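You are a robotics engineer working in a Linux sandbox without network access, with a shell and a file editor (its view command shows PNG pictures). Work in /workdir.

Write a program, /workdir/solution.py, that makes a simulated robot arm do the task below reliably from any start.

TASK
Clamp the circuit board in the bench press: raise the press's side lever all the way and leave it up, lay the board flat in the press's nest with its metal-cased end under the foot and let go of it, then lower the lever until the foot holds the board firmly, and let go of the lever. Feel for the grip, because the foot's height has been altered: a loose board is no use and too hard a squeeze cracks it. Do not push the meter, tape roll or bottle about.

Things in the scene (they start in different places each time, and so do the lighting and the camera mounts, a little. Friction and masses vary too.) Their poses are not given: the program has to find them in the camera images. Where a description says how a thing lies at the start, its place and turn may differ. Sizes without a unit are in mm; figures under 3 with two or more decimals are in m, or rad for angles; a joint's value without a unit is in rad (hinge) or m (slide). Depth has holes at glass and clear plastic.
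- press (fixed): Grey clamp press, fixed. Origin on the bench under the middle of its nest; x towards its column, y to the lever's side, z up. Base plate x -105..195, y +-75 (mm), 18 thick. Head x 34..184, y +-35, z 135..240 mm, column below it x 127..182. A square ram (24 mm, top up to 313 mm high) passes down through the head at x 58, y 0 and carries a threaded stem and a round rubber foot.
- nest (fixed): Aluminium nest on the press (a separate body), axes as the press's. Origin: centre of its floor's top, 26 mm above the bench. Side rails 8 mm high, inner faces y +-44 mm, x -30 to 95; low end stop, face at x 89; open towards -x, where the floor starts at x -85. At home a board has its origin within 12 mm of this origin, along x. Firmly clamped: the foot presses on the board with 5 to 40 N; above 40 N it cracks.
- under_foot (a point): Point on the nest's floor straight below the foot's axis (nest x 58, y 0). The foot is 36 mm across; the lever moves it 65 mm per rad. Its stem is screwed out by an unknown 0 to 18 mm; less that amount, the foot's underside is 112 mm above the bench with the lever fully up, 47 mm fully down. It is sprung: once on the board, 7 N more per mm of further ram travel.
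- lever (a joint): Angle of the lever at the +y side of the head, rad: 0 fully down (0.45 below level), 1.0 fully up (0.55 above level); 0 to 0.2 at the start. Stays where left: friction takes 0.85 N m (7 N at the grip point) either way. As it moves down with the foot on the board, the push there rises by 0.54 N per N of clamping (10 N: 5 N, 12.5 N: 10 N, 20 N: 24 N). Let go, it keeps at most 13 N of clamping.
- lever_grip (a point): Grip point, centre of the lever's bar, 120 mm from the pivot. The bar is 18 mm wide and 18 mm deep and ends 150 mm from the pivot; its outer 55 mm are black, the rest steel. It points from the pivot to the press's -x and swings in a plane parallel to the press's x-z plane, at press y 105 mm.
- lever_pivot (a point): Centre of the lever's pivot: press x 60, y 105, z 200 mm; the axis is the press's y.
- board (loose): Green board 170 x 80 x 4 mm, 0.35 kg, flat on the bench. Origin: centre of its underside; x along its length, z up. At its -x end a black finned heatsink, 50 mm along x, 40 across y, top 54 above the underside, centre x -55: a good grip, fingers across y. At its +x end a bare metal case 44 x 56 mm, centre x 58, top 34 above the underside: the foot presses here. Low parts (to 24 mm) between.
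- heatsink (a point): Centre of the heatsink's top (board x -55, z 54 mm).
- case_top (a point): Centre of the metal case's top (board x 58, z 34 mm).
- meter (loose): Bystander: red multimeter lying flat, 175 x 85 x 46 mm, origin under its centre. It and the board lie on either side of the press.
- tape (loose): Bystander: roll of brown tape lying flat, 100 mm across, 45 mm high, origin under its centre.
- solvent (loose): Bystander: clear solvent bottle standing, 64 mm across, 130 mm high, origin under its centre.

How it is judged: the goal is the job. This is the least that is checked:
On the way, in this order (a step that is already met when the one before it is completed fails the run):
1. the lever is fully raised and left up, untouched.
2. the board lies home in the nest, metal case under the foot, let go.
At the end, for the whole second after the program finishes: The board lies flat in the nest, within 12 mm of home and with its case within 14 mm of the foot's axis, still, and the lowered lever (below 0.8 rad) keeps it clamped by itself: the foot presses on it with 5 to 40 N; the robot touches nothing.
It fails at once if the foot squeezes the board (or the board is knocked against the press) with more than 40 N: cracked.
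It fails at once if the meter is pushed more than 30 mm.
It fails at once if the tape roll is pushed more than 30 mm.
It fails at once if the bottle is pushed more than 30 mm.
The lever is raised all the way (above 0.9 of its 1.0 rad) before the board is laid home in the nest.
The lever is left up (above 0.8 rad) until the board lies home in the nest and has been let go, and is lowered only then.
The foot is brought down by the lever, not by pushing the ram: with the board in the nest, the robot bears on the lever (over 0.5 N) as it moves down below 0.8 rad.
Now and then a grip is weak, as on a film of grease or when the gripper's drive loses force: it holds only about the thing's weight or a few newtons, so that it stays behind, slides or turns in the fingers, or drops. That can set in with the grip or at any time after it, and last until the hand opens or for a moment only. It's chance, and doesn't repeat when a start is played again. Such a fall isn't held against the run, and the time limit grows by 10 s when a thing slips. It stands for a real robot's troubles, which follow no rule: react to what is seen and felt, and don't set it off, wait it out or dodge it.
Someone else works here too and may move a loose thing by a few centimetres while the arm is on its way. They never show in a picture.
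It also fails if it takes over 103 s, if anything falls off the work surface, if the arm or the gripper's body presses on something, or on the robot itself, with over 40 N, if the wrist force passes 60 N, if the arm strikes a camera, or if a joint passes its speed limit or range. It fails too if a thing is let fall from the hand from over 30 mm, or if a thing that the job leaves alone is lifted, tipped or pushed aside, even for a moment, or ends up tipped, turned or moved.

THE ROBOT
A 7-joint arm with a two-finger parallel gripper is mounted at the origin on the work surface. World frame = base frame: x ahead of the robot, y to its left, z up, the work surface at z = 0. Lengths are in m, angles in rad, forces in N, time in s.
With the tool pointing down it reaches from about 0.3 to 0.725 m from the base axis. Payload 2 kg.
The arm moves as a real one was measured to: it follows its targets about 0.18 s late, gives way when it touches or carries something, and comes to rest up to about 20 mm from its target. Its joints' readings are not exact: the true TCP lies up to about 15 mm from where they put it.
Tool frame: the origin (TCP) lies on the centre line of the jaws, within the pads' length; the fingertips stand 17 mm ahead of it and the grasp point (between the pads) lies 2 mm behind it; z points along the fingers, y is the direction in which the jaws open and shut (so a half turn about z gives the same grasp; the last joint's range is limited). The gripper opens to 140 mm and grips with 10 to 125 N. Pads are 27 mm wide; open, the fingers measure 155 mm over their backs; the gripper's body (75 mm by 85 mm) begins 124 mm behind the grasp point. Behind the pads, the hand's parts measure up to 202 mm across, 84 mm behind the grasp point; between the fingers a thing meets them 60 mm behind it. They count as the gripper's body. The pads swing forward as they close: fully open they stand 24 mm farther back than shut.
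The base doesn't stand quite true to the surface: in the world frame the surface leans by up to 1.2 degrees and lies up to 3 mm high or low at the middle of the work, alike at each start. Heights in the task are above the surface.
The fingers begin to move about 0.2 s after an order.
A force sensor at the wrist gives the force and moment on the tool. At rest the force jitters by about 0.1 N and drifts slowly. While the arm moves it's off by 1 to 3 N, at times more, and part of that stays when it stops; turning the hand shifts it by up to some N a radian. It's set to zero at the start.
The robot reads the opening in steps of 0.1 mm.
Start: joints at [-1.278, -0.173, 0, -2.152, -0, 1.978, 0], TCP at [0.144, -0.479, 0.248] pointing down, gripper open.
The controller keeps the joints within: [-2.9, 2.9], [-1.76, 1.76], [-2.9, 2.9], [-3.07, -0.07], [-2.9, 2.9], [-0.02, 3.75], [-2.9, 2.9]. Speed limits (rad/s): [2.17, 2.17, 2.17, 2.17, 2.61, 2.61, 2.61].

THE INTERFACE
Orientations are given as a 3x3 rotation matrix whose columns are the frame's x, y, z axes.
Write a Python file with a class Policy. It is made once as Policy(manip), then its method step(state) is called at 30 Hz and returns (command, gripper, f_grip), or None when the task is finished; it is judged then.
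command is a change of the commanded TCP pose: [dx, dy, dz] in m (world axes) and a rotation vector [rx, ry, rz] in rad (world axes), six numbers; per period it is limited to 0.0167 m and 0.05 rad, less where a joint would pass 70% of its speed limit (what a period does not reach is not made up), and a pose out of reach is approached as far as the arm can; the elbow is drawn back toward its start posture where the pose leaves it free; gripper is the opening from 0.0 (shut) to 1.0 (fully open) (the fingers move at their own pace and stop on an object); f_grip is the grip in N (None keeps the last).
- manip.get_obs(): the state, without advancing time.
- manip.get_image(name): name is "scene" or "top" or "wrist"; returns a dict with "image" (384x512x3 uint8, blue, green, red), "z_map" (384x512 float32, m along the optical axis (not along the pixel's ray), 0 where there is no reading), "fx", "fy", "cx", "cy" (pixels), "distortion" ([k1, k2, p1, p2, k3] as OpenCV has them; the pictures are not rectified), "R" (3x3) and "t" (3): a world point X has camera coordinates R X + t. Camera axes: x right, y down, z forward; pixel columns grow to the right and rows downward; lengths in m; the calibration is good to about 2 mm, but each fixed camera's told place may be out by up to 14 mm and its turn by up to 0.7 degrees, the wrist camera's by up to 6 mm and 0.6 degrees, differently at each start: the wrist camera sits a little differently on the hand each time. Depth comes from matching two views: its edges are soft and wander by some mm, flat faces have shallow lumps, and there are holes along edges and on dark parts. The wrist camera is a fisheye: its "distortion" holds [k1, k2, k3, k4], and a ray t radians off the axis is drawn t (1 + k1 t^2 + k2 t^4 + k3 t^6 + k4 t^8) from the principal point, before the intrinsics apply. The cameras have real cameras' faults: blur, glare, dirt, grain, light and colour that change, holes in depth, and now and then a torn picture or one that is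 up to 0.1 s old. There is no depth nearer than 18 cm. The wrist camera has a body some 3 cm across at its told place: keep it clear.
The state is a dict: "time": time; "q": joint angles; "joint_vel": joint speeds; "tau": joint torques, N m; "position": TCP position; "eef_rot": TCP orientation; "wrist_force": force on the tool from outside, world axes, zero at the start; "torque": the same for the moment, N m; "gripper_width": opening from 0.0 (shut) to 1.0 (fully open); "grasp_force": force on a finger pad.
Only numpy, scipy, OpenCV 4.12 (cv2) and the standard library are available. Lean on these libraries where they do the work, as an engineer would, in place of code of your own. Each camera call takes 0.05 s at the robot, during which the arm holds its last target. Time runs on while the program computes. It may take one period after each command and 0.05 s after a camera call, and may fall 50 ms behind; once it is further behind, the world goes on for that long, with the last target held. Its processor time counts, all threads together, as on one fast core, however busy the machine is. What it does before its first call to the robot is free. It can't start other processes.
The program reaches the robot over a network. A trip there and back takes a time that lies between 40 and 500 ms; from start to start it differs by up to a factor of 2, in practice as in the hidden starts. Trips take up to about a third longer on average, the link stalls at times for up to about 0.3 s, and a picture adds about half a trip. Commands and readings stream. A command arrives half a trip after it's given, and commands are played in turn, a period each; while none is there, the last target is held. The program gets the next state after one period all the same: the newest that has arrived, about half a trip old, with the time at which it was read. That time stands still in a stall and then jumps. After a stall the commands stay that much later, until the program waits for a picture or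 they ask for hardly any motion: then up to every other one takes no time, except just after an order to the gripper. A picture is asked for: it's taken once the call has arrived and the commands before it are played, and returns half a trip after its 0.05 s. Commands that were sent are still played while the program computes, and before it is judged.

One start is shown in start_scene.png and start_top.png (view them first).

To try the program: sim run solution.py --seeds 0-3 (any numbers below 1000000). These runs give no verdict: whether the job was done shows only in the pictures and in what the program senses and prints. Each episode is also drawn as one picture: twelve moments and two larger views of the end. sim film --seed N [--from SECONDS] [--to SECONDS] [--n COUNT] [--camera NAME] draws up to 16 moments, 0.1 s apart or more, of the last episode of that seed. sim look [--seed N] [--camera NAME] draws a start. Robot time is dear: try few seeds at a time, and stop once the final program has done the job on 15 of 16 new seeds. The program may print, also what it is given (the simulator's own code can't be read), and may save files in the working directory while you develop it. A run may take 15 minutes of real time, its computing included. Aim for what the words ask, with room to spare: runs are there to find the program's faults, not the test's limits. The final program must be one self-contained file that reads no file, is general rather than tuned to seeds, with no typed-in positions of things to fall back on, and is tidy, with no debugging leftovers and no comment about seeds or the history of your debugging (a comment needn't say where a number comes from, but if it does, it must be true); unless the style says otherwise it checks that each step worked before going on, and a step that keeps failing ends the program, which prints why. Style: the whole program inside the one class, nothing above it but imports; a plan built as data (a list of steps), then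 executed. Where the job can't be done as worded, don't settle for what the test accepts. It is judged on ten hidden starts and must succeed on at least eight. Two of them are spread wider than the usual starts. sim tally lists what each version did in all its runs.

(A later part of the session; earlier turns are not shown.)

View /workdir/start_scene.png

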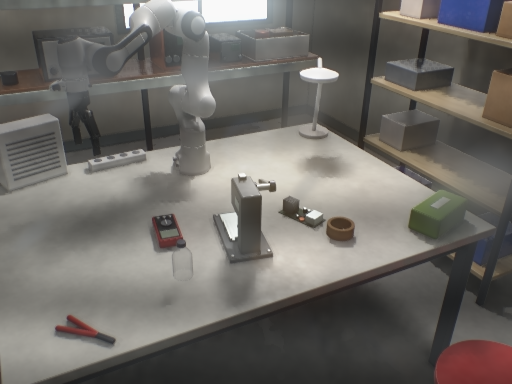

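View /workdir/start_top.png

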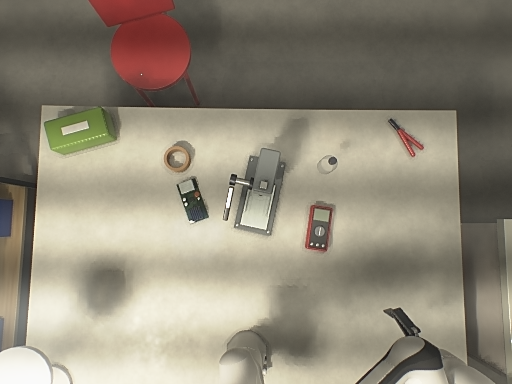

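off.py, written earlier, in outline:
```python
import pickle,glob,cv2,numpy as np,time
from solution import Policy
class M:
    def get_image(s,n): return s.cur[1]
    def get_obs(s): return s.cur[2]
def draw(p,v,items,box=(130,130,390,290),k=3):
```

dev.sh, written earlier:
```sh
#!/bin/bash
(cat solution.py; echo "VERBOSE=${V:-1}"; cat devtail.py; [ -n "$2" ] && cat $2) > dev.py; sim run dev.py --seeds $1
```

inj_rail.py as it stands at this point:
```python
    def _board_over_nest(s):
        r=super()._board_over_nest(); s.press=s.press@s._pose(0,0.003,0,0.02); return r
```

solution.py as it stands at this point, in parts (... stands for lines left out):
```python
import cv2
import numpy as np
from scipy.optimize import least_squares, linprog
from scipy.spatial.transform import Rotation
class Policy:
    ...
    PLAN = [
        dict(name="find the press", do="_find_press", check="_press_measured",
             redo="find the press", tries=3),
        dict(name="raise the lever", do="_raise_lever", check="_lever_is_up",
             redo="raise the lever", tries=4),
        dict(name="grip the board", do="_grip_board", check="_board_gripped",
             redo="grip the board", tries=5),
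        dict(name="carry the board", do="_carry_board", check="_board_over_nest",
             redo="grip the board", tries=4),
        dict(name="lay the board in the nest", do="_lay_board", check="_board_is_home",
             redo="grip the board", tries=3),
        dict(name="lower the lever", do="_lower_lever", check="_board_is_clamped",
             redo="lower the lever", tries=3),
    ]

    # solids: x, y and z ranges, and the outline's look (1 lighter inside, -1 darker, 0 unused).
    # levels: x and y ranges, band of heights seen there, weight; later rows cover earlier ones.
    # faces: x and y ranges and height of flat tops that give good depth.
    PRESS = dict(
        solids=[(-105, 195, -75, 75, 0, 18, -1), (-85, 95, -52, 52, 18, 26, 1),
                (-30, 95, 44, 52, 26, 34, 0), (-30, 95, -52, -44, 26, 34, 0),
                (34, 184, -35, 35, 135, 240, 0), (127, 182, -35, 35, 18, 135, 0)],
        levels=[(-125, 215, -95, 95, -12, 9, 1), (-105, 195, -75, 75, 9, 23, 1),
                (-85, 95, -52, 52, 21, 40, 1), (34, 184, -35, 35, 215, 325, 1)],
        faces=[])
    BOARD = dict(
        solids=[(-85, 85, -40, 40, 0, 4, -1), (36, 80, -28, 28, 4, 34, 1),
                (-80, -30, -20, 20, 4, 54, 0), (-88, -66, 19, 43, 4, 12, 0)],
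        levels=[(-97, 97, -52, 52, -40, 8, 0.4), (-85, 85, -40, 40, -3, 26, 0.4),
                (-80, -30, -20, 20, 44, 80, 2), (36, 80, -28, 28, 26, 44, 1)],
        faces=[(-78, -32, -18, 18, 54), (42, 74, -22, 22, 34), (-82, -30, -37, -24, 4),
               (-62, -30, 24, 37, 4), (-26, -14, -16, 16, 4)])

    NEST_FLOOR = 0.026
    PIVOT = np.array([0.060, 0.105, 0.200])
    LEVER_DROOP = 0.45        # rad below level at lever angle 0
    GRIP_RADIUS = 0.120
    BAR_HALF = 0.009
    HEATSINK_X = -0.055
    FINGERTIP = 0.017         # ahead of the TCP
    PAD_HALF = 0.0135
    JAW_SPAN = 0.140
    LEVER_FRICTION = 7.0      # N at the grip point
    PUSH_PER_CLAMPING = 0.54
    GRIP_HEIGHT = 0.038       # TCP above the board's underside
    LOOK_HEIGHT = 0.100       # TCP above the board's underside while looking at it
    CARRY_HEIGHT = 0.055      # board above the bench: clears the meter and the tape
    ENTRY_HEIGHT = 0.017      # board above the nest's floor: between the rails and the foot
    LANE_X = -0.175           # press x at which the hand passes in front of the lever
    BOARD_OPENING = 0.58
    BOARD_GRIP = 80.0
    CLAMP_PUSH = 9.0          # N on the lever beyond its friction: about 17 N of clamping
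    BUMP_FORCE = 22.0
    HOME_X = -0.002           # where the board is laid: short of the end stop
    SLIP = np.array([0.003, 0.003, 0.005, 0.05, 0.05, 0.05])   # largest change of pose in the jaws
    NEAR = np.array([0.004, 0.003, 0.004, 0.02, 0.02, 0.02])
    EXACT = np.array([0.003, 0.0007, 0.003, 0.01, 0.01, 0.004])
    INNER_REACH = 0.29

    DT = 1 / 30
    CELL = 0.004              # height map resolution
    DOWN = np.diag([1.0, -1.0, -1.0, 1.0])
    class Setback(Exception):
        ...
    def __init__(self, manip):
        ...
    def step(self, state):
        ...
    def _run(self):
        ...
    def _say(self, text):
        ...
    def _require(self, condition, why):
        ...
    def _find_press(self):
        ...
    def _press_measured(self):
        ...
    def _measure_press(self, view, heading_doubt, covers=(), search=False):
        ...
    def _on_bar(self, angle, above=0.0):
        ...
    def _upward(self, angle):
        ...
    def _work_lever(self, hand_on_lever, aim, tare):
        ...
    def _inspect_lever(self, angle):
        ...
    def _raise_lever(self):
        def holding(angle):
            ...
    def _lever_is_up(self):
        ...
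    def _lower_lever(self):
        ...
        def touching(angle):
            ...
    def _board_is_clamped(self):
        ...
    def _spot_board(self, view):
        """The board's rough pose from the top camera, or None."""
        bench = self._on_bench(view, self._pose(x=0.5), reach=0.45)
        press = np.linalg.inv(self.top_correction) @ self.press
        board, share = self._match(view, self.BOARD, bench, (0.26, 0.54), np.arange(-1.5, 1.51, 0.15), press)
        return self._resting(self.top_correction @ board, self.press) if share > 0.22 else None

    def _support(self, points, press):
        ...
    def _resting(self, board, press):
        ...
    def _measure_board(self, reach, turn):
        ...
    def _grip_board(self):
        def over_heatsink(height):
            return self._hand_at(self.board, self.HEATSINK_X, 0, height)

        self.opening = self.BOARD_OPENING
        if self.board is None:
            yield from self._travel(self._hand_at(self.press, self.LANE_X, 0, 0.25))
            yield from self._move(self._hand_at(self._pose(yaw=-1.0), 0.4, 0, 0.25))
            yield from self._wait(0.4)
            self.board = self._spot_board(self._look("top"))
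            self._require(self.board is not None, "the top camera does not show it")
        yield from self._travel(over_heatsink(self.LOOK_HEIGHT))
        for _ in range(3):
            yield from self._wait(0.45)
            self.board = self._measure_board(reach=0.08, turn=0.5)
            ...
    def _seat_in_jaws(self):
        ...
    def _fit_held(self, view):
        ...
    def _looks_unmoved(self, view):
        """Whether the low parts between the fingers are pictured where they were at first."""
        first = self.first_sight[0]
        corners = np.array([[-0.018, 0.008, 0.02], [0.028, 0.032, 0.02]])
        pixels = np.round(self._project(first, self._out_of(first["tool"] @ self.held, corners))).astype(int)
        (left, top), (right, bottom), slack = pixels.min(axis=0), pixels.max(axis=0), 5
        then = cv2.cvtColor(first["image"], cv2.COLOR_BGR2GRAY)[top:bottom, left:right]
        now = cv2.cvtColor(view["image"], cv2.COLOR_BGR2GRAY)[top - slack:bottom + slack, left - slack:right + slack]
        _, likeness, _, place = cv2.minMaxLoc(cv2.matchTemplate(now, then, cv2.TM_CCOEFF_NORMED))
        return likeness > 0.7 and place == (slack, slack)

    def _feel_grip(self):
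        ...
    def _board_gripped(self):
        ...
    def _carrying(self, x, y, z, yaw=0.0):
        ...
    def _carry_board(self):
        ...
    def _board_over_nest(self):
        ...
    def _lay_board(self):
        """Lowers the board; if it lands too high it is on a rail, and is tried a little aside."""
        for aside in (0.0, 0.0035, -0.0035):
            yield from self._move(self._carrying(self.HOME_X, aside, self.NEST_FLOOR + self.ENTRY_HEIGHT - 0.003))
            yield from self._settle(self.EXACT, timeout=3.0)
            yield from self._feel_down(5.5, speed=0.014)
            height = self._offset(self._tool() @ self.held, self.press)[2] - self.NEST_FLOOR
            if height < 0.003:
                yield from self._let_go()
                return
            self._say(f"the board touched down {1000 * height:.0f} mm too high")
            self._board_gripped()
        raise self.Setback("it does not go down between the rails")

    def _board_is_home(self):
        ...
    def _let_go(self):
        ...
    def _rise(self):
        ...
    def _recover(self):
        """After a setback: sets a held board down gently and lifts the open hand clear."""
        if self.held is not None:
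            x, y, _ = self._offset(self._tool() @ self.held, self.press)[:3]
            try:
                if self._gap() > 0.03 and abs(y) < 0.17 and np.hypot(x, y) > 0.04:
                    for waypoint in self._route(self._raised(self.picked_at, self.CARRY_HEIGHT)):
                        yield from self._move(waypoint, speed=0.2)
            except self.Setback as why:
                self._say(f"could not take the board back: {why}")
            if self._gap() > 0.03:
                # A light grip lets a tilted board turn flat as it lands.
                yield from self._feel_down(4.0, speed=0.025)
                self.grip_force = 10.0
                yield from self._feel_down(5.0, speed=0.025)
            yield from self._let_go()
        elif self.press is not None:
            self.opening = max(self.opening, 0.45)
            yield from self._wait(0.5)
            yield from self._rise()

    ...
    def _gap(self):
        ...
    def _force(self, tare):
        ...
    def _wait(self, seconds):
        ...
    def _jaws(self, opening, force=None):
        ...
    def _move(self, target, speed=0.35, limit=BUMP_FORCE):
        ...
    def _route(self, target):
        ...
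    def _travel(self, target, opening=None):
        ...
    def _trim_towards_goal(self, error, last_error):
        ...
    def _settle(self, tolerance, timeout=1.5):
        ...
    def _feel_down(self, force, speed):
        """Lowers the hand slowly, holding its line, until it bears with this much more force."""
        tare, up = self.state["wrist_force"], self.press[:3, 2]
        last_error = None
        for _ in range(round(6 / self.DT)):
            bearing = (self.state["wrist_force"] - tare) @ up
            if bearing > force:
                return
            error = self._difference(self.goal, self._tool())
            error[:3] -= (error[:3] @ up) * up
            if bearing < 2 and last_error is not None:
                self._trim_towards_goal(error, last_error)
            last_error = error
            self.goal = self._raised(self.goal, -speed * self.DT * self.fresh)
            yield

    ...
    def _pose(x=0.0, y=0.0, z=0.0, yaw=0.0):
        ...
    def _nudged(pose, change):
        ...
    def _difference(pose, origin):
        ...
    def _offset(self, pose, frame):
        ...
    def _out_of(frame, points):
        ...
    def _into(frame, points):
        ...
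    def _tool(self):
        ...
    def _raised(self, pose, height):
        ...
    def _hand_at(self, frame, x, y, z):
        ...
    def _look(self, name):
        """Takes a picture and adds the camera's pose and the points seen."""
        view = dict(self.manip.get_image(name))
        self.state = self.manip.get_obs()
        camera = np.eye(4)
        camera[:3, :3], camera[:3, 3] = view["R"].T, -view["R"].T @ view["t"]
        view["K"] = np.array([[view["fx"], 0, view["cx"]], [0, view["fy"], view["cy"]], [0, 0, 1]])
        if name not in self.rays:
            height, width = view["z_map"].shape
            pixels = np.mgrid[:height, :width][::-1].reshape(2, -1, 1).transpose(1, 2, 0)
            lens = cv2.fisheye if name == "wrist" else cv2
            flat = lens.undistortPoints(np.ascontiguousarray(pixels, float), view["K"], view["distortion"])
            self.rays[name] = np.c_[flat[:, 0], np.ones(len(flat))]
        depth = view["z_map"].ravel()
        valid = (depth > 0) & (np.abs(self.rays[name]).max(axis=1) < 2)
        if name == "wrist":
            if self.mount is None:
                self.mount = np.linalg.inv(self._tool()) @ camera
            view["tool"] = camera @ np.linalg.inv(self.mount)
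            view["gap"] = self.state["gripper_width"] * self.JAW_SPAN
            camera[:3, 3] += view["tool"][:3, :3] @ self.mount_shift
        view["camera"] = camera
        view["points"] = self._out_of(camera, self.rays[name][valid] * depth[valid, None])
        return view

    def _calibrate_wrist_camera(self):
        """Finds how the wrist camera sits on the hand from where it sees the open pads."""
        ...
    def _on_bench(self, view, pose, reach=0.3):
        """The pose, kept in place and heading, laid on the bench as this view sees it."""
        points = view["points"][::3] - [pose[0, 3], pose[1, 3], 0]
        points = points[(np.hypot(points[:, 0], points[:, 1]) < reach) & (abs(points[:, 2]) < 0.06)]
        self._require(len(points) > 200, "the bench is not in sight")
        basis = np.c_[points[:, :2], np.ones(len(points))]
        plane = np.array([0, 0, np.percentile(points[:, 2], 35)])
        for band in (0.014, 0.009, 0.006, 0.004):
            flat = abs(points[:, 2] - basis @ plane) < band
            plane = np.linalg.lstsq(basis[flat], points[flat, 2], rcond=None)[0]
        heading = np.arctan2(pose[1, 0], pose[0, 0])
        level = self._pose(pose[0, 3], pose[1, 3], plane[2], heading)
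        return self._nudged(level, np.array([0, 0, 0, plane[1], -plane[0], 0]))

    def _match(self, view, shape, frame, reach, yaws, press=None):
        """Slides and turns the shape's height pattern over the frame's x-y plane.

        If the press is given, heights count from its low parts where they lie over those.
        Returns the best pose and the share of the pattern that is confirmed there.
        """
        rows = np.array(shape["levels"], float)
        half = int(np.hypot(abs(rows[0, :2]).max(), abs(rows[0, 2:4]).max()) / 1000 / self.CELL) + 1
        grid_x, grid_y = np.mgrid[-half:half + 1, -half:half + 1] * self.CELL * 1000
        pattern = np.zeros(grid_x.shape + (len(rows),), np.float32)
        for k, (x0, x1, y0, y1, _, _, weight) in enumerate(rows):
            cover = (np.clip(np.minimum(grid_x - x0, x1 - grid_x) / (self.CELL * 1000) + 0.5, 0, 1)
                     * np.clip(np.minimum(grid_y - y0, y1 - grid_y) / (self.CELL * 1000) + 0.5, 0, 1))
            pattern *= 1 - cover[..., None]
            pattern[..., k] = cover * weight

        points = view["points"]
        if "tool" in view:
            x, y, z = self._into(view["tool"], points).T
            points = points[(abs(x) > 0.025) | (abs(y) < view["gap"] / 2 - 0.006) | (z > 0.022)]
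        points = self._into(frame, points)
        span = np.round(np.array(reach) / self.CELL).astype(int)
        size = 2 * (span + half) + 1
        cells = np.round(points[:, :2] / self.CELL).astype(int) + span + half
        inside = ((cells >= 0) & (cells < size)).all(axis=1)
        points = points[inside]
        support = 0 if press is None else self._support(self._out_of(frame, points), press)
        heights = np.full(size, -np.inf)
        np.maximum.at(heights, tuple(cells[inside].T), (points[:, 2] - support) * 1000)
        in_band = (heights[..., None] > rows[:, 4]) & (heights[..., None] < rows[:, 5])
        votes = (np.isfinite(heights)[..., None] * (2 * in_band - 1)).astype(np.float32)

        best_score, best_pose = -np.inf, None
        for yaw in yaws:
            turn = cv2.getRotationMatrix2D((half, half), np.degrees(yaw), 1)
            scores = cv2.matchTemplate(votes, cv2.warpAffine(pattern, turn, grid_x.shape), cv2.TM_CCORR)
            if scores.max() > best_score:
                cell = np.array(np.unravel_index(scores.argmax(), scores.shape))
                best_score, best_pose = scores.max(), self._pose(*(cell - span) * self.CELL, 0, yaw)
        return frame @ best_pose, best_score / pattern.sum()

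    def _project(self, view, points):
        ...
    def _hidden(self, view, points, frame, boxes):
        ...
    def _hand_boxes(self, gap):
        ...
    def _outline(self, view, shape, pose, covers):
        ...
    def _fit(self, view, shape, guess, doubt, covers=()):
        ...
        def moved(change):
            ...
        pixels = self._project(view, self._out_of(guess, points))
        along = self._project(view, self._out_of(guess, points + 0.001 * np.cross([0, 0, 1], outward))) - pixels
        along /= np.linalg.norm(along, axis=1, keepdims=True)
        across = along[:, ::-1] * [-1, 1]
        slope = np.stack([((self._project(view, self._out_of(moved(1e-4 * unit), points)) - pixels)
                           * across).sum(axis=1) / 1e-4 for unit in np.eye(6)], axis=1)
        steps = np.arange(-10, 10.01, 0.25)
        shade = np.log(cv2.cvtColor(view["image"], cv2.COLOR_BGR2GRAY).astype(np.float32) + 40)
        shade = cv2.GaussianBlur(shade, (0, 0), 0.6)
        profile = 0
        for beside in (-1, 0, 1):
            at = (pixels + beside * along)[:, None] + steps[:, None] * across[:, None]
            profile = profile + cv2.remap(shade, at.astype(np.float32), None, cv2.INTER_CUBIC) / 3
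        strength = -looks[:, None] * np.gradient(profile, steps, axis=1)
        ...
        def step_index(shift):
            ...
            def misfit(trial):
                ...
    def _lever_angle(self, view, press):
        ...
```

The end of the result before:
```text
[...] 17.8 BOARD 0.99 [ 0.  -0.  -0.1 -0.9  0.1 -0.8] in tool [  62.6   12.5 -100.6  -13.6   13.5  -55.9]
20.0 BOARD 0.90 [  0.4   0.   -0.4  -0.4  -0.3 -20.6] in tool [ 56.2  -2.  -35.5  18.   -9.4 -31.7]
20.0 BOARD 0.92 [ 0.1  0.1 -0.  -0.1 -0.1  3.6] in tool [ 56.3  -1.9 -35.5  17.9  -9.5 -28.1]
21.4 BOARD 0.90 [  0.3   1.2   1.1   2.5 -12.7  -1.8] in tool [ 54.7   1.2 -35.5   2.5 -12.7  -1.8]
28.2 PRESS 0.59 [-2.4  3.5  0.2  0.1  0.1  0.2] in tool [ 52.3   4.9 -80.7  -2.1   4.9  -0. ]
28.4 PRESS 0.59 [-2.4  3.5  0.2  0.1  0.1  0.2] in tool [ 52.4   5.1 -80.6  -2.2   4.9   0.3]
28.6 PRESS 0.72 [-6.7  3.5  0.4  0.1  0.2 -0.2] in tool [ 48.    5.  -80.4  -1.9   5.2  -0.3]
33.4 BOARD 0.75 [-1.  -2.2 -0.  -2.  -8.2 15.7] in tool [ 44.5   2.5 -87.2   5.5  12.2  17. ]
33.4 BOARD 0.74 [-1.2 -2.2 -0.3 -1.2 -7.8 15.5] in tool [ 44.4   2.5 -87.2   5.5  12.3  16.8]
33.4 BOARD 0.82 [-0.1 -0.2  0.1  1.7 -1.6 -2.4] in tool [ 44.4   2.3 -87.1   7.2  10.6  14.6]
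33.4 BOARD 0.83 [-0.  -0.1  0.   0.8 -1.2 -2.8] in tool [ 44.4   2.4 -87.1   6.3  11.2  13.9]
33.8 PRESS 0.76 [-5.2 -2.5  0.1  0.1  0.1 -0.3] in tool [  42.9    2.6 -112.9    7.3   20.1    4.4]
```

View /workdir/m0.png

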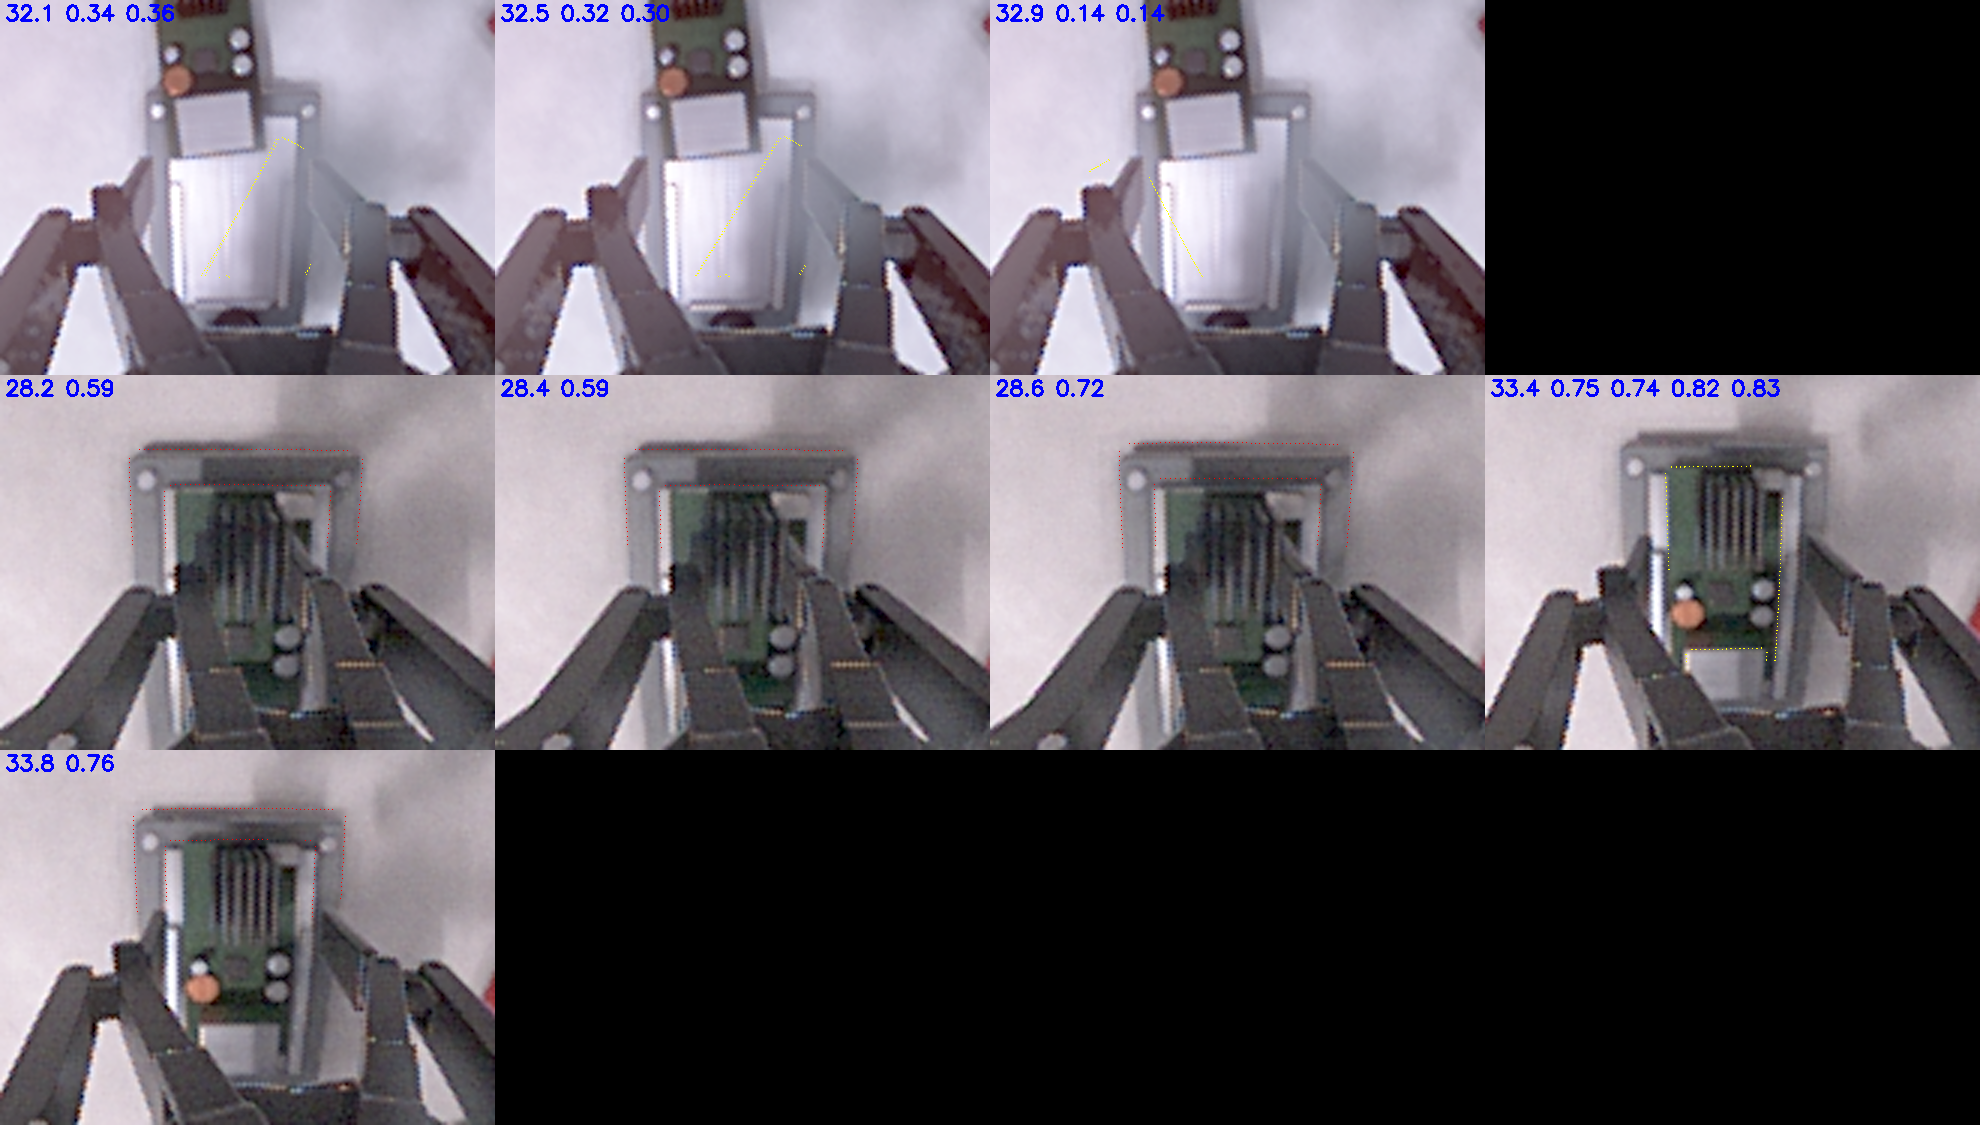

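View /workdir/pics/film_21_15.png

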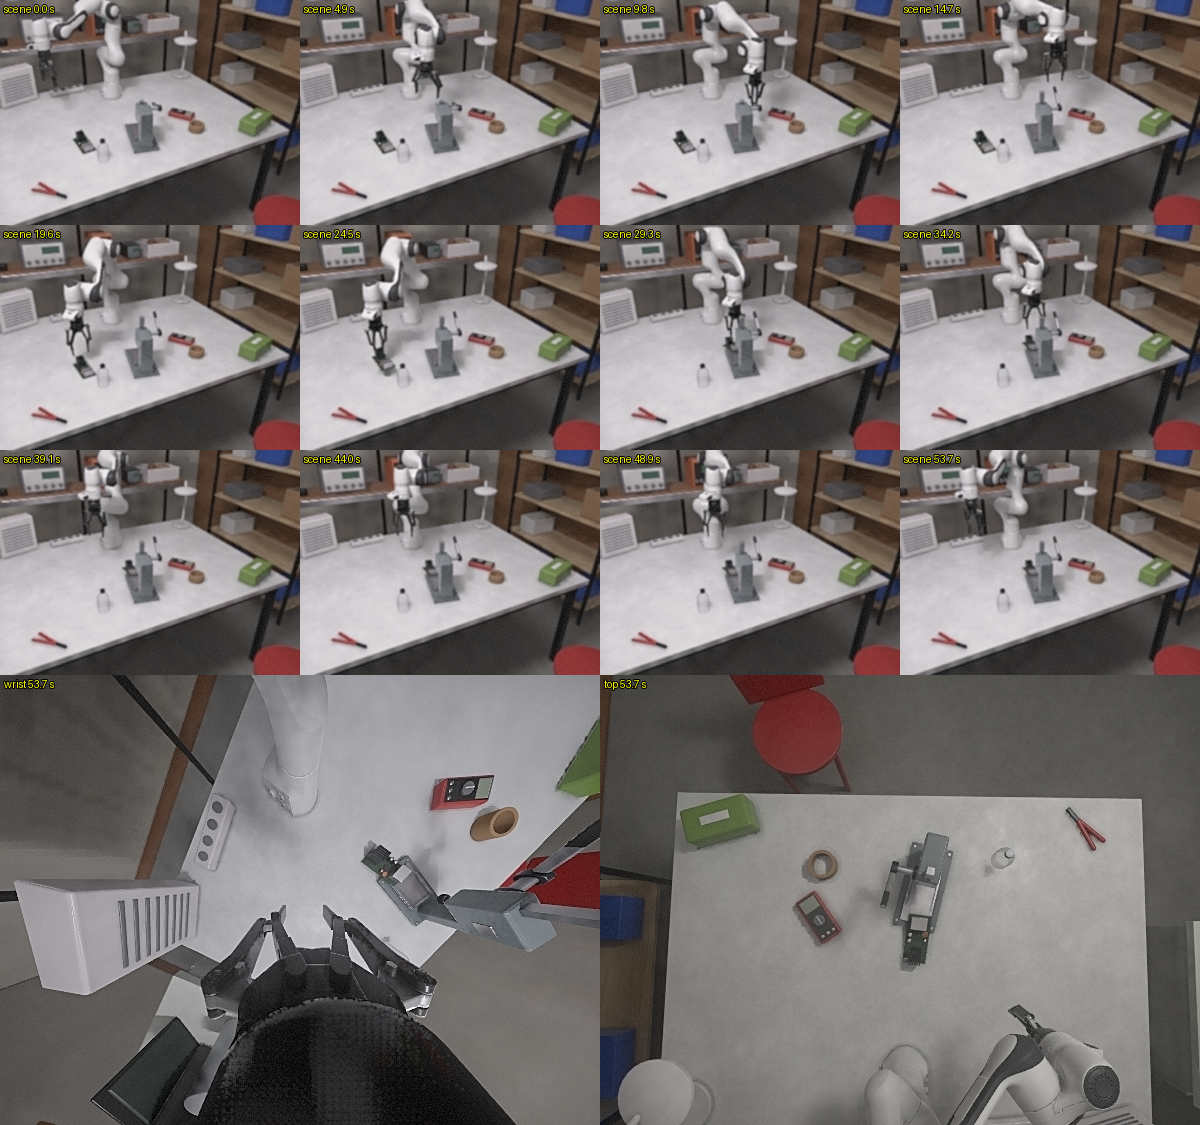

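```bash
cd /workdir; python3 - <<'E'
s=open('solution.py').read()
def rep(a,b):
    global s
    assert s.count(a)==1,(a,s.count(a)); s=s.replace(a,b)
rep("(-85, 85, -40, 40, -3, 26, 0.4)","(-85, 85, -40, 40, -5, 34, 0.5)")
rep("(-80, -30, -20, 20, 44, 80, 2), (36, 80, -28, 28, 26, 44, 1)","(-80, -30, -20, 20, 44, 85, 2), (36, 80, -28, 28, 25, 60, 1.5)")
rep("""                # A light grip lets a tilted board turn flat as it lands.
                yield from self._feel_down(4.0, speed=0.025)
                self.grip_force = 10.0
                yield from self._feel_down(5.0, speed=0.025)
""","""                yield from self._feel_down(9.0, speed=0.025)
""")
rep('''        """Lowers the hand slowly, holding its line, until it bears with this much more force."""
        tare, up = self.state["wrist_force"], self.press[:3, 2]
        last_error = None
        for _ in range(round(6 / self.DT)):
            bearing = (self.state["wrist_force"] - tare) @ up
            if bearing > force:
                return
''','''        """Lowers the held board, holding its line, until it bears with this much more force.

        Stops too when the board should have landed, as it may be sliding in the jaws.
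        """
        tare, up = self.state["wrist_force"], self.press[:3, 2]
        ground = self._support((self.goal @ self.held)[None, :3, 3], self.press)[0]
        last_error = None
        for _ in range(round(6 / self.DT)):
            bearing = (self.state["wrist_force"] - tare) @ up
            if bearing > force or self._offset(self._tool() @ self.held, self.press)[2] < ground - 0.004:
                return
''')
rep("HOME_X = -0.002 ","HOME_X = -0.003 ")
rep("for aside in (0.0, 0.0035, -0.0035):\n            yield from self._move(self._carrying(self.HOME_X, aside,","for back, aside in ((0, 0), (0.002, 0.0035), (0.002, -0.0035)):\n            yield from self._move(self._carrying(self.HOME_X - back, aside,")
rep("self._measure_board(reach=0.08, turn=0.5)","self._measure_board(reach=0.13, turn=0.6)")
open('solution.py','w').write(s)
E
cat > o3.py <<'E'
from off import *
import sys
def pts(p,v):
    v=dict(v); n='wrist' if 'tool' in v else 'top'
    if n not in p.rays:
        m=M(); m.cur=(n,v,dict(eef_rot=np.eye(3),position=np.zeros(3),gripper_width=1)); q=Policy(m); q._look(n); p.rays[n]=q.rays[n]
    d=v['z_map'].ravel(); ok=(d>0)&(abs(p.rays[n]).max(1)<2); v['points']=p._out_of(v['camera'],p.rays[n][ok]*d[ok,None]); return v
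if __name__=='__main__':
  out=[]
  for f in sorted(glob.glob('data/d_*')):
    log,fits,msgs,tops=pickle.load(open(f,'rb')); p=Policy(M()); r=[]
    for k,t in enumerate(tops[:3]):
        v=pts(p,t); b=p._on_bench(v,p._pose(.55),.45)
        if k==0: pr,_=p._match(v,p.PRESS,b,(.2,.3),np.arange(-.9,.91,.1)); pr=p._match(v,p.PRESS,pr,(.02,.02),np.arange(-.1,.1,.02))[0]
        bo,s=p._match(v,p.BOARD,p._on_bench(v,p._pose(.5),.45),(.26,.54),np.arange(-1.5,1.51,.15),pr)
        v2=dict(v); q=p._into(bo,v['points']); v2['points']=v['points'][(abs(q[:,0])>.1)|(abs(q[:,1])>.06)]
        s2=p._match(v2,p.BOARD,p._on_bench(v,p._pose(.5),.45),(.26,.54),np.arange(-1.5,1.51,.15),pr)[1]
        r.append(f'{s:.2f}/{s2:.2f} {p._offset(bo,pr)[[0,1,5]]*1e3}')
        if k==1 or s<.4:
            z=v['z_map'].ravel(); h=p._into(b,p._out_of(v['camera'],p.rays['top']*z[:,None]))[:,2]
            C=cv2.applyColorMap(np.clip(h/.1*255,0,255).astype(np.uint8).reshape(384,512),cv2.COLORMAP_TURBO); C[v['z_map']==0]=0
            out.append(cv2.resize(np.vstack([v['image'][130:290,140:380],C[130:290,140:380]]),None,fx=2,fy=2))
    print(f,r)
  cv2.imwrite('m0.png',np.hstack(out[-4:]))
E
python3 o3.py
```

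View /workdir/m0.png

```text
data/d_13719964.pkl ['0.58/0.28 [-197.9  309.8  -50. ]', '0.41/0.26 [-126.2   -4.6  -50. ]', '0.39/0.26 [-126.2   -4.6  -50. ]']
data/d_13719966.pkl ['0.60/0.25 [  65.6 -283.7  370. ]', '0.58/0.27 [-133.5  -16.7   70. ]', '0.56/0.27 [-134.4  -12.8   70. ]']
data/d_13962550.pkl ['0.60/0.25 [  65.6 -283.7  370. ]']
data/d_13962553.pkl ['0.58/0.28 [-197.9  309.8  -50. ]']
data/d_14082439.pkl ['0.51/0.25 [-205.1  312.3  660. ]']
data/d_14082533.pkl ['0.62/0.25 [  48.3 -541.9 -500. ]']
data/d_14082580.pkl ['0.53/0.26 [  74.5  345.  -590. ]']
data/d_14082653.pkl ['0.53/0.35 [ -19.8  453.6 -420. ]']
data/d_14122595.pkl ['0.55/0.25 [-125.7 -169.2  180. ]']
data/d_14124279.pkl ['0.55/0.40 [   9.7 -309.3  220. ]']
data/d_14124896.pkl ['0.57/0.26 [ 135.2 -317.8  160. ]']
data/d_14126527.pkl ['0.52/0.26 [ -32.2 -180.1  550. ]']
data/d_14289637.pkl ['0.41/0.38 [ -25.3 -235.7 -200. ]']
data/d_14334994.pkl ['0.43/0.25 [  31.1 -344.7  200. ]', '0.30/0.26 [-149.4  -18.    50. ]', '0.39/0.25 [-149.4  -18.    50. ]']
data/d_14384180.pkl ['0.50/0.23 [  24.  -339.3  550. ]']
```

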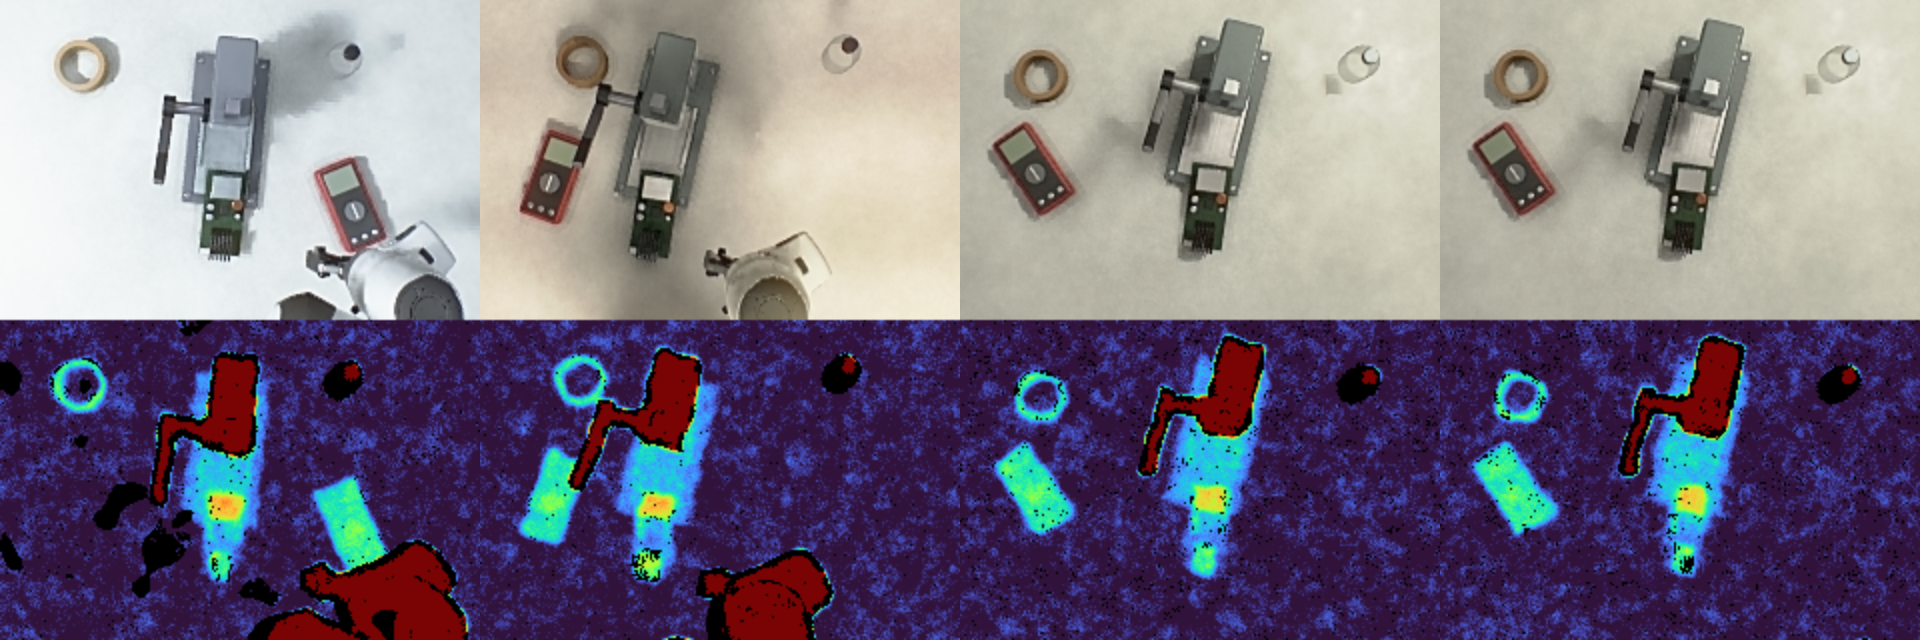

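```bash
cd /workdir; python3 - <<'E'
s=open('solution.py').read()
def rep(a,b):
    global s
    assert s.count(a)==1,(a,s.count(a)); s=s.replace(a,b)
rep("""        view["points"] = self._out_of(camera, self.rays[name][valid] * depth[valid, None])
""","""        view["points"] = self._out_of(camera, self.rays[name][valid] * depth[valid, None])
        view["grey"] = cv2.cvtColor(view["image"], cv2.COLOR_BGR2GRAY)
        surroundings = cv2.morphologyEx(cv2.blur(view["grey"], (5, 5)), cv2.MORPH_CLOSE, np.ones((81, 81)))
        view["dark"] = (view["grey"] < 0.7 * surroundings).ravel()[valid]
""")
i=s.index("        points = view[\"points\"]\n        if \"tool\""); j=s.index("        best_score, best_pose = -np.inf")
s=s[:i]+'''        points = self._into(frame, view["points"])
        span = np.round(np.array(reach) / self.CELL).astype(int)
        size = 2 * (span + half) + 1
        cells = np.round(points[:, :2] / self.CELL).astype(int) + span + half
        used = ((cells >= 0) & (cells < size)).all(axis=1)
        if "tool" in view:
            x, y, z = self._into(view["tool"], view["points"]).T
            used &= (abs(x) > 0.025) | (abs(y) < view["gap"] / 2 - 0.006) | (z > 0.022)
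        support = 0 if press is None else self._support(view["points"][used], press)
        heights, light = np.full(size, -np.inf), np.zeros(size, bool)
        np.maximum.at(heights, tuple(cells[used].T), (points[used, 2] - support) * 1000)
        light[tuple(cells[used & ~view["dark"]].T)] = True
        in_band = (heights[..., None] > rows[:, 4]) & (heights[..., None] < rows[:, 5])
        fitting = in_band & ~(light[..., None] & (rows[:, 7] > 0))
        votes = fitting.astype(np.float32) - (np.isfinite(heights)[..., None] & ~in_band)

'''+s[j:]
rep("(x0, x1, y0, y1, _, _, weight)","(x0, x1, y0, y1, _, _, weight, _)")
i=s.index("        levels=[(-125"); j=s.index("        faces=[])")
s=s[:i]+"""        levels=[(-125, 215, -95, 95, -12, 9, 1, 0), (-105, 195, -75, 75, 9, 23, 1, 0),
                (-85, 95, -52, 52, 21, 40, 1, 0), (34, 184, -35, 35, 215, 325, 1, 0)],
"""+s[j:]
i=s.index("        levels=[(-97"); j=s.index("        faces=[(-78")
s=s[:i]+"""        levels=[(-97, 97, -52, 52, -40, 8, 0.4, 0), (-85, 85, -40, 40, -5, 34, 0.8, 1),
                (-80, -30, -20, 20, 38, 85, 2, 1), (36, 80, -28, 28, 22, 60, 1.5, 0)],
"""+s[j:]
rep("band of heights seen there, weight; later rows cover earlier ones.","band of heights seen there, weight, and whether it is dark;\n    #         later rows cover earlier ones.")
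rep('np.log(cv2.cvtColor(view["image"], cv2.COLOR_BGR2GRAY).astype','np.log(view["grey"].astype')
rep('cv2.cvtColor(first["image"], cv2.COLOR_BGR2GRAY)','first["grey"]')
rep('now = cv2.cvtColor(view["image"], cv2.COLOR_BGR2GRAY)','now = view["grey"]')
open('solution.py','w').write(s)
s=open('o3.py').read()
s=s.replace("d[ok,None]); return v","d[ok,None]); v['grey']=cv2.cvtColor(v['image'],6); v['dark']=(v['grey']<.7*cv2.morphologyEx(cv2.blur(v['grey'],(5,5)),cv2.MORPH_CLOSE,np.ones((81,81)))).ravel()[ok]; return v")
s=s.replace("v2['points']=v['points'][(abs(q[:,0])>.1)|(abs(q[:,1])>.06)]","kk=(abs(q[:,0])<.1)&(abs(q[:,1])<.06); v2['points']=v['points']+kk[:,None]*[0,0,.15]")
s=s.replace("    print(f,r)","""    w=[]
    for x in fits:
        if x[1]=='BOARD' and x[4][1]==.005:
            v=pts(p,x[2]); pr_=[l['press'] for l in log if l['time']<=x[0]][-1]; T,s=p._match(v,p.BOARD,p._on_bench(v,x[6]),(.13,.13),np.arange(-.6,.61,.05),pr_); w.append(f'{s:.2f}:{np.linalg.norm(p._offset(T,x[6])[:2])*1e3:.0f},{p._offset(T,x[6])[5]:.2f}')
    print(f,r,'\\n     ',*w)""")
open('o3.py','w').write(s)
E
python3 o3.py
```

```text
data/d_13719964.pkl ['0.62/0.16 [-197.9  309.8  -50. ]', '0.59/0.15 [-126.2   -4.6  -50. ]', '0.55/0.14 [-126.2   -4.6  -50. ]'] 
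      0.33:6,-0.05 0.30:4,-0.00 0.64:37,-0.55 0.64:33,-0.55 0.63:33,-0.55
data/d_13719966.pkl ['0.65/0.13 [  65.6 -283.7  370. ]', '0.66/0.12 [-133.5  -16.7   70. ]', '0.63/0.09 [-133.5  -16.7   70. ]'] 
      0.39:0,-0.00 0.30:0,-0.00 0.40:4,0.00 0.22:4,-0.00 0.62:117,-0.00 0.66:121,-0.10 0.46:122,0.19 0.42:122,-0.10 0.67:113,-0.59 0.65:113,-0.53 0.65:113,-0.58
data/d_13962550.pkl ['0.65/0.13 [  65.6 -283.7  370. ]'] 
      0.38:0,-0.00 0.29:4,0.00 0.39:4,0.00
data/d_13962553.pkl ['0.62/0.16 [-197.9  309.8  -50. ]'] 
      0.34:0,-0.00 0.28:0,-0.00 0.50:0,-0.00
data/d_14082439.pkl ['0.60/0.10 [-205.1  312.3  660. ]'] 
      0.29:0,-0.00 0.40:0,-0.00 0.34:0,-0.00 0.47:1,-0.00
data/d_14082533.pkl ['0.64/0.10 [  48.3 -541.9 -500. ]'] 
      0.43:0,-0.00 0.34:4,0.00 0.41:0,-0.00
data/d_14082580.pkl ['0.65/0.14 [  74.5  345.  -590. ]'] 
      0.26:4,-0.00 0.46:0,-0.00 0.34:0,-0.00 0.43:4,-0.00
data/d_14082653.pkl ['0.58/0.16 [ -19.4  457.6 -420. ]'] 
      0.39:4,0.00 0.36:0,0.00 0.45:4,-0.05
data/d_14122595.pkl ['0.62/0.17 [-125.7 -169.2  180. ]'] 
      0.43:0,-0.00 0.33:4,-0.00 0.39:0,-0.00
data/d_14124279.pkl ['0.59/0.19 [   9.7 -309.3  220. ]'] 
      0.42:0,0.00 0.36:0,0.00 0.61:0,0.00 0.35:0,0.00 0.44:0,0.00
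data/d_14124896.pkl ['0.65/0.11 [ 134.6 -313.8  160. ]'] 
      0.45:0,-0.00 0.33:0,-0.00 0.39:3,0.00 0.31:4,-0.00 0.42:0,-0.00 0.32:9,-0.15 0.45:0,0.00
data/d_14126527.pkl ['0.60/0.10 [ -32.2 -180.1  550. ]'] 
      0.64:0,0.00 0.47:4,0.00 0.36:4,0.00 0.50:0,-0.00
data/d_14289637.pkl ['0.60/0.19 [ -20.6 -232.5 -200. ]'] 
      0.40:0,-0.00 0.35:4,-0.00 0.44:0,0.00 0.44:0,0.00
data/d_14334994.pkl ['0.50/0.10 [  31.1 -344.7  200. ]', '0.53/0.08 [-149.4  -18.    50. ]', '0.52/0.11 [-145.5  -17.2   50. ]'] 
      0.36:0,-0.00 0.33:4,0.00 0.70:181,0.60 0.66:175,0.60 0.63:178,-0.43
data/d_14384180.pkl ['0.66/0.16 [  24.  -339.3  550. ]'] 
      0.41:0,0.00 0.33:0,0.00 0.43:0,0.00 0.35:0,0.00 0.51:0,-0.00 0.34:0,0.00 0.45:0,-0.00 0.44:1,-0.00
```

```bash
cd /workdir; sed -i 's/if share > 0.22 else None/if share > 0.25 else None/' solution.py; sed -i 's/0,0.003,0,0.02/0,0.006,0,0.0/' inj_rail.py
V=0 ./dev.sh 14 inj_rail.py
(cat inj_drop.py; echo "TICKS=12; COND=lambda x,y,z: abs(y)<.02 and x>-.122") > i.py; V=1 ./dev.sh 15 i.py
(cat inj_drop.py; echo "TICKS=12; COND=lambda x,y,z: abs(y)<.09 and z>.045") > i.py; V=0 ./dev.sh 17 i.py
(cat inj_drop.py; echo "TICKS=2; COND=lambda x,y,z: abs(y)<.02 and x>-.09") > i.py; V=0 ./dev.sh 18 i.py
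```

```text
seed 14: ran (46.53 s, 1.07 s of it while the program computed)
  peaks (forces smoothed over 0.04 s; joint_speed as a share of its limit): {'wrist_N': 22.58, 'joint_speed': 0.49}
  printed:
    data/d_14597320.pkl
       top match 0.54
       top match 0.6
    [  3.6 s] find the press: it stands at [0.5 0. ]
    [ 13.8 s] raise the lever: it is at 1.01 rad
    [ 23.0 s] grip the board: it hangs level, with the jaws 37 mm apart
    [ 28.6 s] carry the board: it hangs 18 mm over the nest
       release err [ 0.9 -0.4 12.4  1.1 -2.4 -0.4] board [-3.8 -0.5 25.9 -1.1 -2.4 -0.4]
    [ 34.3 s] lay the board in the nest: it lies -5.1 mm along, 3.7 mm across and -0.4 mm up, -0.010 0.002
    [ 45.1 s] lower the lever: pressed to 22 N, let go, and it stays at 0.19 rad
seed 14 drawn, picture: /workdir/pics/film_23_14.png
1 run
seed 15: ran (61.53 s, 1.37 s of it while the program computed)
  peaks (forces smoothed over 0.04 s; joint_speed as a share of its limit): {'wrist_N': 24.7, 'joint_speed': 0.53}
  printed:
    data/d_14641650.pkl
       top match 0.53
       3.6 PRESS _measure_press q=0.84 m=0.49 [-1.3  0.8  0.  -0.1  0.5 -9.3]
       top match 0.5
    [  3.6 s] find the press: it stands at [ 0.6 -0.1]
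       6.2 PRESS _measure_press q=0.72 m=0.50 [ 5.9  6.6  0.1 -0.   0.4 -9.2]
       14.0 PRESS _measure_press q=0.78 m=0.50 [ 0.9 -2.3  0.3  0.1 -0.4 -1.2]
    [ 14.0 s] raise the lever: it is at 1.02 rad
       18.7 BOARD _measure_board q=0.99 m=0.35 [  0.2  -0.7  -0.6  -0.5   0.7 -27. ]
       18.7 BOARD <genexpr> q=1.00 m=0.35 [ 0.   0.  -0.1 -0.2  0.3 -1.1]
       21.5 BOARD _measure_board q=0.98 m=0.33 [ 0.5  1.1 -0.5 -0.6 -1.1 -6. ]
       21.5 BOARD <genexpr> q=1.00 m=0.33 [-0.2  0.  -0.  -0.2 -0.2  0.1]
       22.9 BOARD _fit_held q=1.00 m=0.33 [  0.7  -0.1   0.6  -1.5 -12.7  -1.6]
    [ 24.4 s] grip the board: it hangs level, with the jaws 37 mm apart
       INJECT 28.675 -0.12123245947203626 -0.002042243786677278 0.05516417502765211
    [ 29.5 s] could not carry the board: the heatsink is not in the jaws
       release err [28.5 -1.1 14.3 -9.7 -4.2 11.1] board [-34.   -0.6  57.7   9.7  -4.2  11.1]
       32.2 BOARD _measure_board q=0.97 m=0.71 [  8.3  -0.6  -0.3  -8.7 -11.8  -8.9]
       32.2 BOARD <genexpr> q=0.99 m=0.71 [-0.  -0.1 -0.  -1.2  0.1  0.4]
       34.0 BOARD _measure_board q=0.91 m=0.39 [ 10.2   2.6  -0.9  -5.9 -19.5  58.7]
       34.0 BOARD <genexpr> q=0.94 m=0.39 [ 0.2  0.7  0.3 -0.7 -4.   2.4]
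       37.0 BOARD _measure_board q=0.83 m=0.32 [  5.    5.6   0.6  18.9 -27.5 143.7]
       37.0 BOARD <genexpr> q=0.94 m=0.32 [ 0.1  0.4 -0.  -0.3 -0.4 -5.5]
       38.4 BOARD _fit_held q=0.94 m=0.32 [ 7.4  1.5 -0.3  5.4  2.2 -1.7]
    [ 39.5 s] grip the board: it hangs level, with the jaws 37 mm apart
       42.8 PRESS _measure_press q=0.66 m=0.32 [-4.   3.3 -0.1  0.  -0.  -0.1]
       43.0 PRESS _measure_press q=0.62 m=0.32 [-3.9  3.4 -0.   0.   0.  -0. ]
       43.3 PRESS _measure_press q=0.64 m=0.32 [-3.9  3.4 -0.1  0.   0.  -0. ]
    [ 43.3 s] carry the board: it hangs 18 mm over the nest
       release err [-1.6  0.5 14.5 -0.9 -3.9 -0.6] board [-1.3  0.5 27.2  0.9 -3.9 -0.6]
       48.0 BOARD _measure_board q=0.78 m=0.45 [ -3.4  -2.8   0.8  -1.1 -19.4 -10.9]
       48.0 BOARD _measure_board q=0.77 m=0.45 [ -3.8  -2.7  -0.3  -2.2 -14.8 -11.3]
       48.0 BOARD <genexpr> q=0.78 m=0.45 [-0.5  0.2 -0.3 -4.4  3.9  3.1]
       48.0 BOARD <genexpr> q=0.78 m=0.45 [-0.4  0.1 -0.3 -3.5  3.6  3.9]
       48.4 PRESS _measure_press q=0.87 m=0.45 [-2.8  0.5  0.1 -0.   0.  13.1]
    [ 48.4 s] lay the board in the nest: it lies -2.8 mm along, -2.6 mm across and 0.5 mm up, -0.005 -0.022
       60.0 PRESS _measure_press q=0.89 m=0.45 [ 7.2 -3.3 -0.1 -0.2  0.2 -1.8]
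    [ 60.0 s] lower the lever: pressed to 21 N, let go, and it stays at 0.26 rad
seed 15 drawn, picture: /workdir/pics/film_24_15.png
1 run
seed 17: ran (57.73 s, 1.47 s of it while the program computed)
  peaks (forces smoothed over 0.04 s; joint_speed as a share of its limit): {'wrist_N': 22.53, 'joint_speed': 0.51}
  printed:
    data/d_14701875.pkl
       top match 0.53
       top match 0.61
    [  3.5 s] find the press: it stands at [ 0.6 -0. ]
    [ 13.4 s] raise the lever: it is at 1.00 rad
    [ 22.9 s] grip the board: it hangs level, with the jaws 37 mm apart
       INJECT 25.4917 -0.1223931747952619 -0.06270877190955584 0.04513623910976333
    [ 26.6 s] could not carry the board: the heatsink is not in the jaws
       release err [40.  -1.4  3.5 -1.5  9.1 16.5] board [-115.3   -1.1   53.7    1.5    9.1   16.5]
    [ 36.0 s] grip the board: it hangs level, with the jaws 37 mm apart
    [ 39.7 s] carry the board: it hangs 19 mm over the nest
       release err [ -4.6  -0.2  17.    1.2 -15.6  -0.1] board [  2.   -0.2  25.3  -1.2 -15.6  -0.1]
    [ 45.3 s] lay the board in the nest: it lies 3.5 mm along, -2.6 mm across and -2.0 mm up, -0.012 0.003
    [ 56.2 s] lower the lever: pressed to 25 N, let go, and it stays at 0.27 rad
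seed 17 drawn, picture: /workdir/pics/film_25_17.png
1 run
seed 18: ran (72.72 s, 1.61 s of it while the program computed)
  peaks (forces smoothed over 0.04 s; joint_speed as a share of its limit): {'wrist_N': 22.57, 'joint_speed': 0.52}; upsets: ['board was moved 35 mm at 18.0 s']
  printed:
    data/d_14762952.pkl
       top match 0.55
       top match 0.59
    [  4.0 s] find the press: it stands at [0.6 0. ]
    [ 13.9 s] raise the lever: it is at 1.00 rad
    [ 25.2 s] grip the board: it hangs level, with the jaws 37 mm apart
       INJECT 30.7917 -0.08950417525937304 -0.005574324691764332 0.04668234620055506
    [ 31.3 s] could not carry the board: the hand met something on its way
       release err [ 6.8 -0.5 37.3 -0.1 -9.   3.6] board [-40.6  -4.3  41.8   3.1   3.9  17.2]
    [ 40.4 s] grip the board: it hangs level, with the jaws 38 mm apart
    [ 42.6 s] could not carry the board: it has slipped in the jaws
       release err [-0.9  0.3 24.1  1.2  5.   0.3] board [-2.2  0.3 33.5 -1.2  5.   0.3]
    [ 51.2 s] grip the board: it hangs level, with the jaws 37 mm apart
    [ 53.4 s] carry the board: it hangs 20 mm over the nest
       release err [-0.5  0.2 11.2 -0.7 -1.8 -0.8] board [-2.4  0.2 27.1  0.7 -1.8 -0.8]
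    [ 60.0 s] lay the board in the nest: it lies -6.9 mm along, -0.6 mm across and -1.0 mm up, -0.023 -0.011
    [ 71.2 s] lower the lever: pressed to 21 N, let go, and it stays at 0.27 rad
seed 18 drawn, picture: /workdir/pics/film_26_18.png
1 run
```

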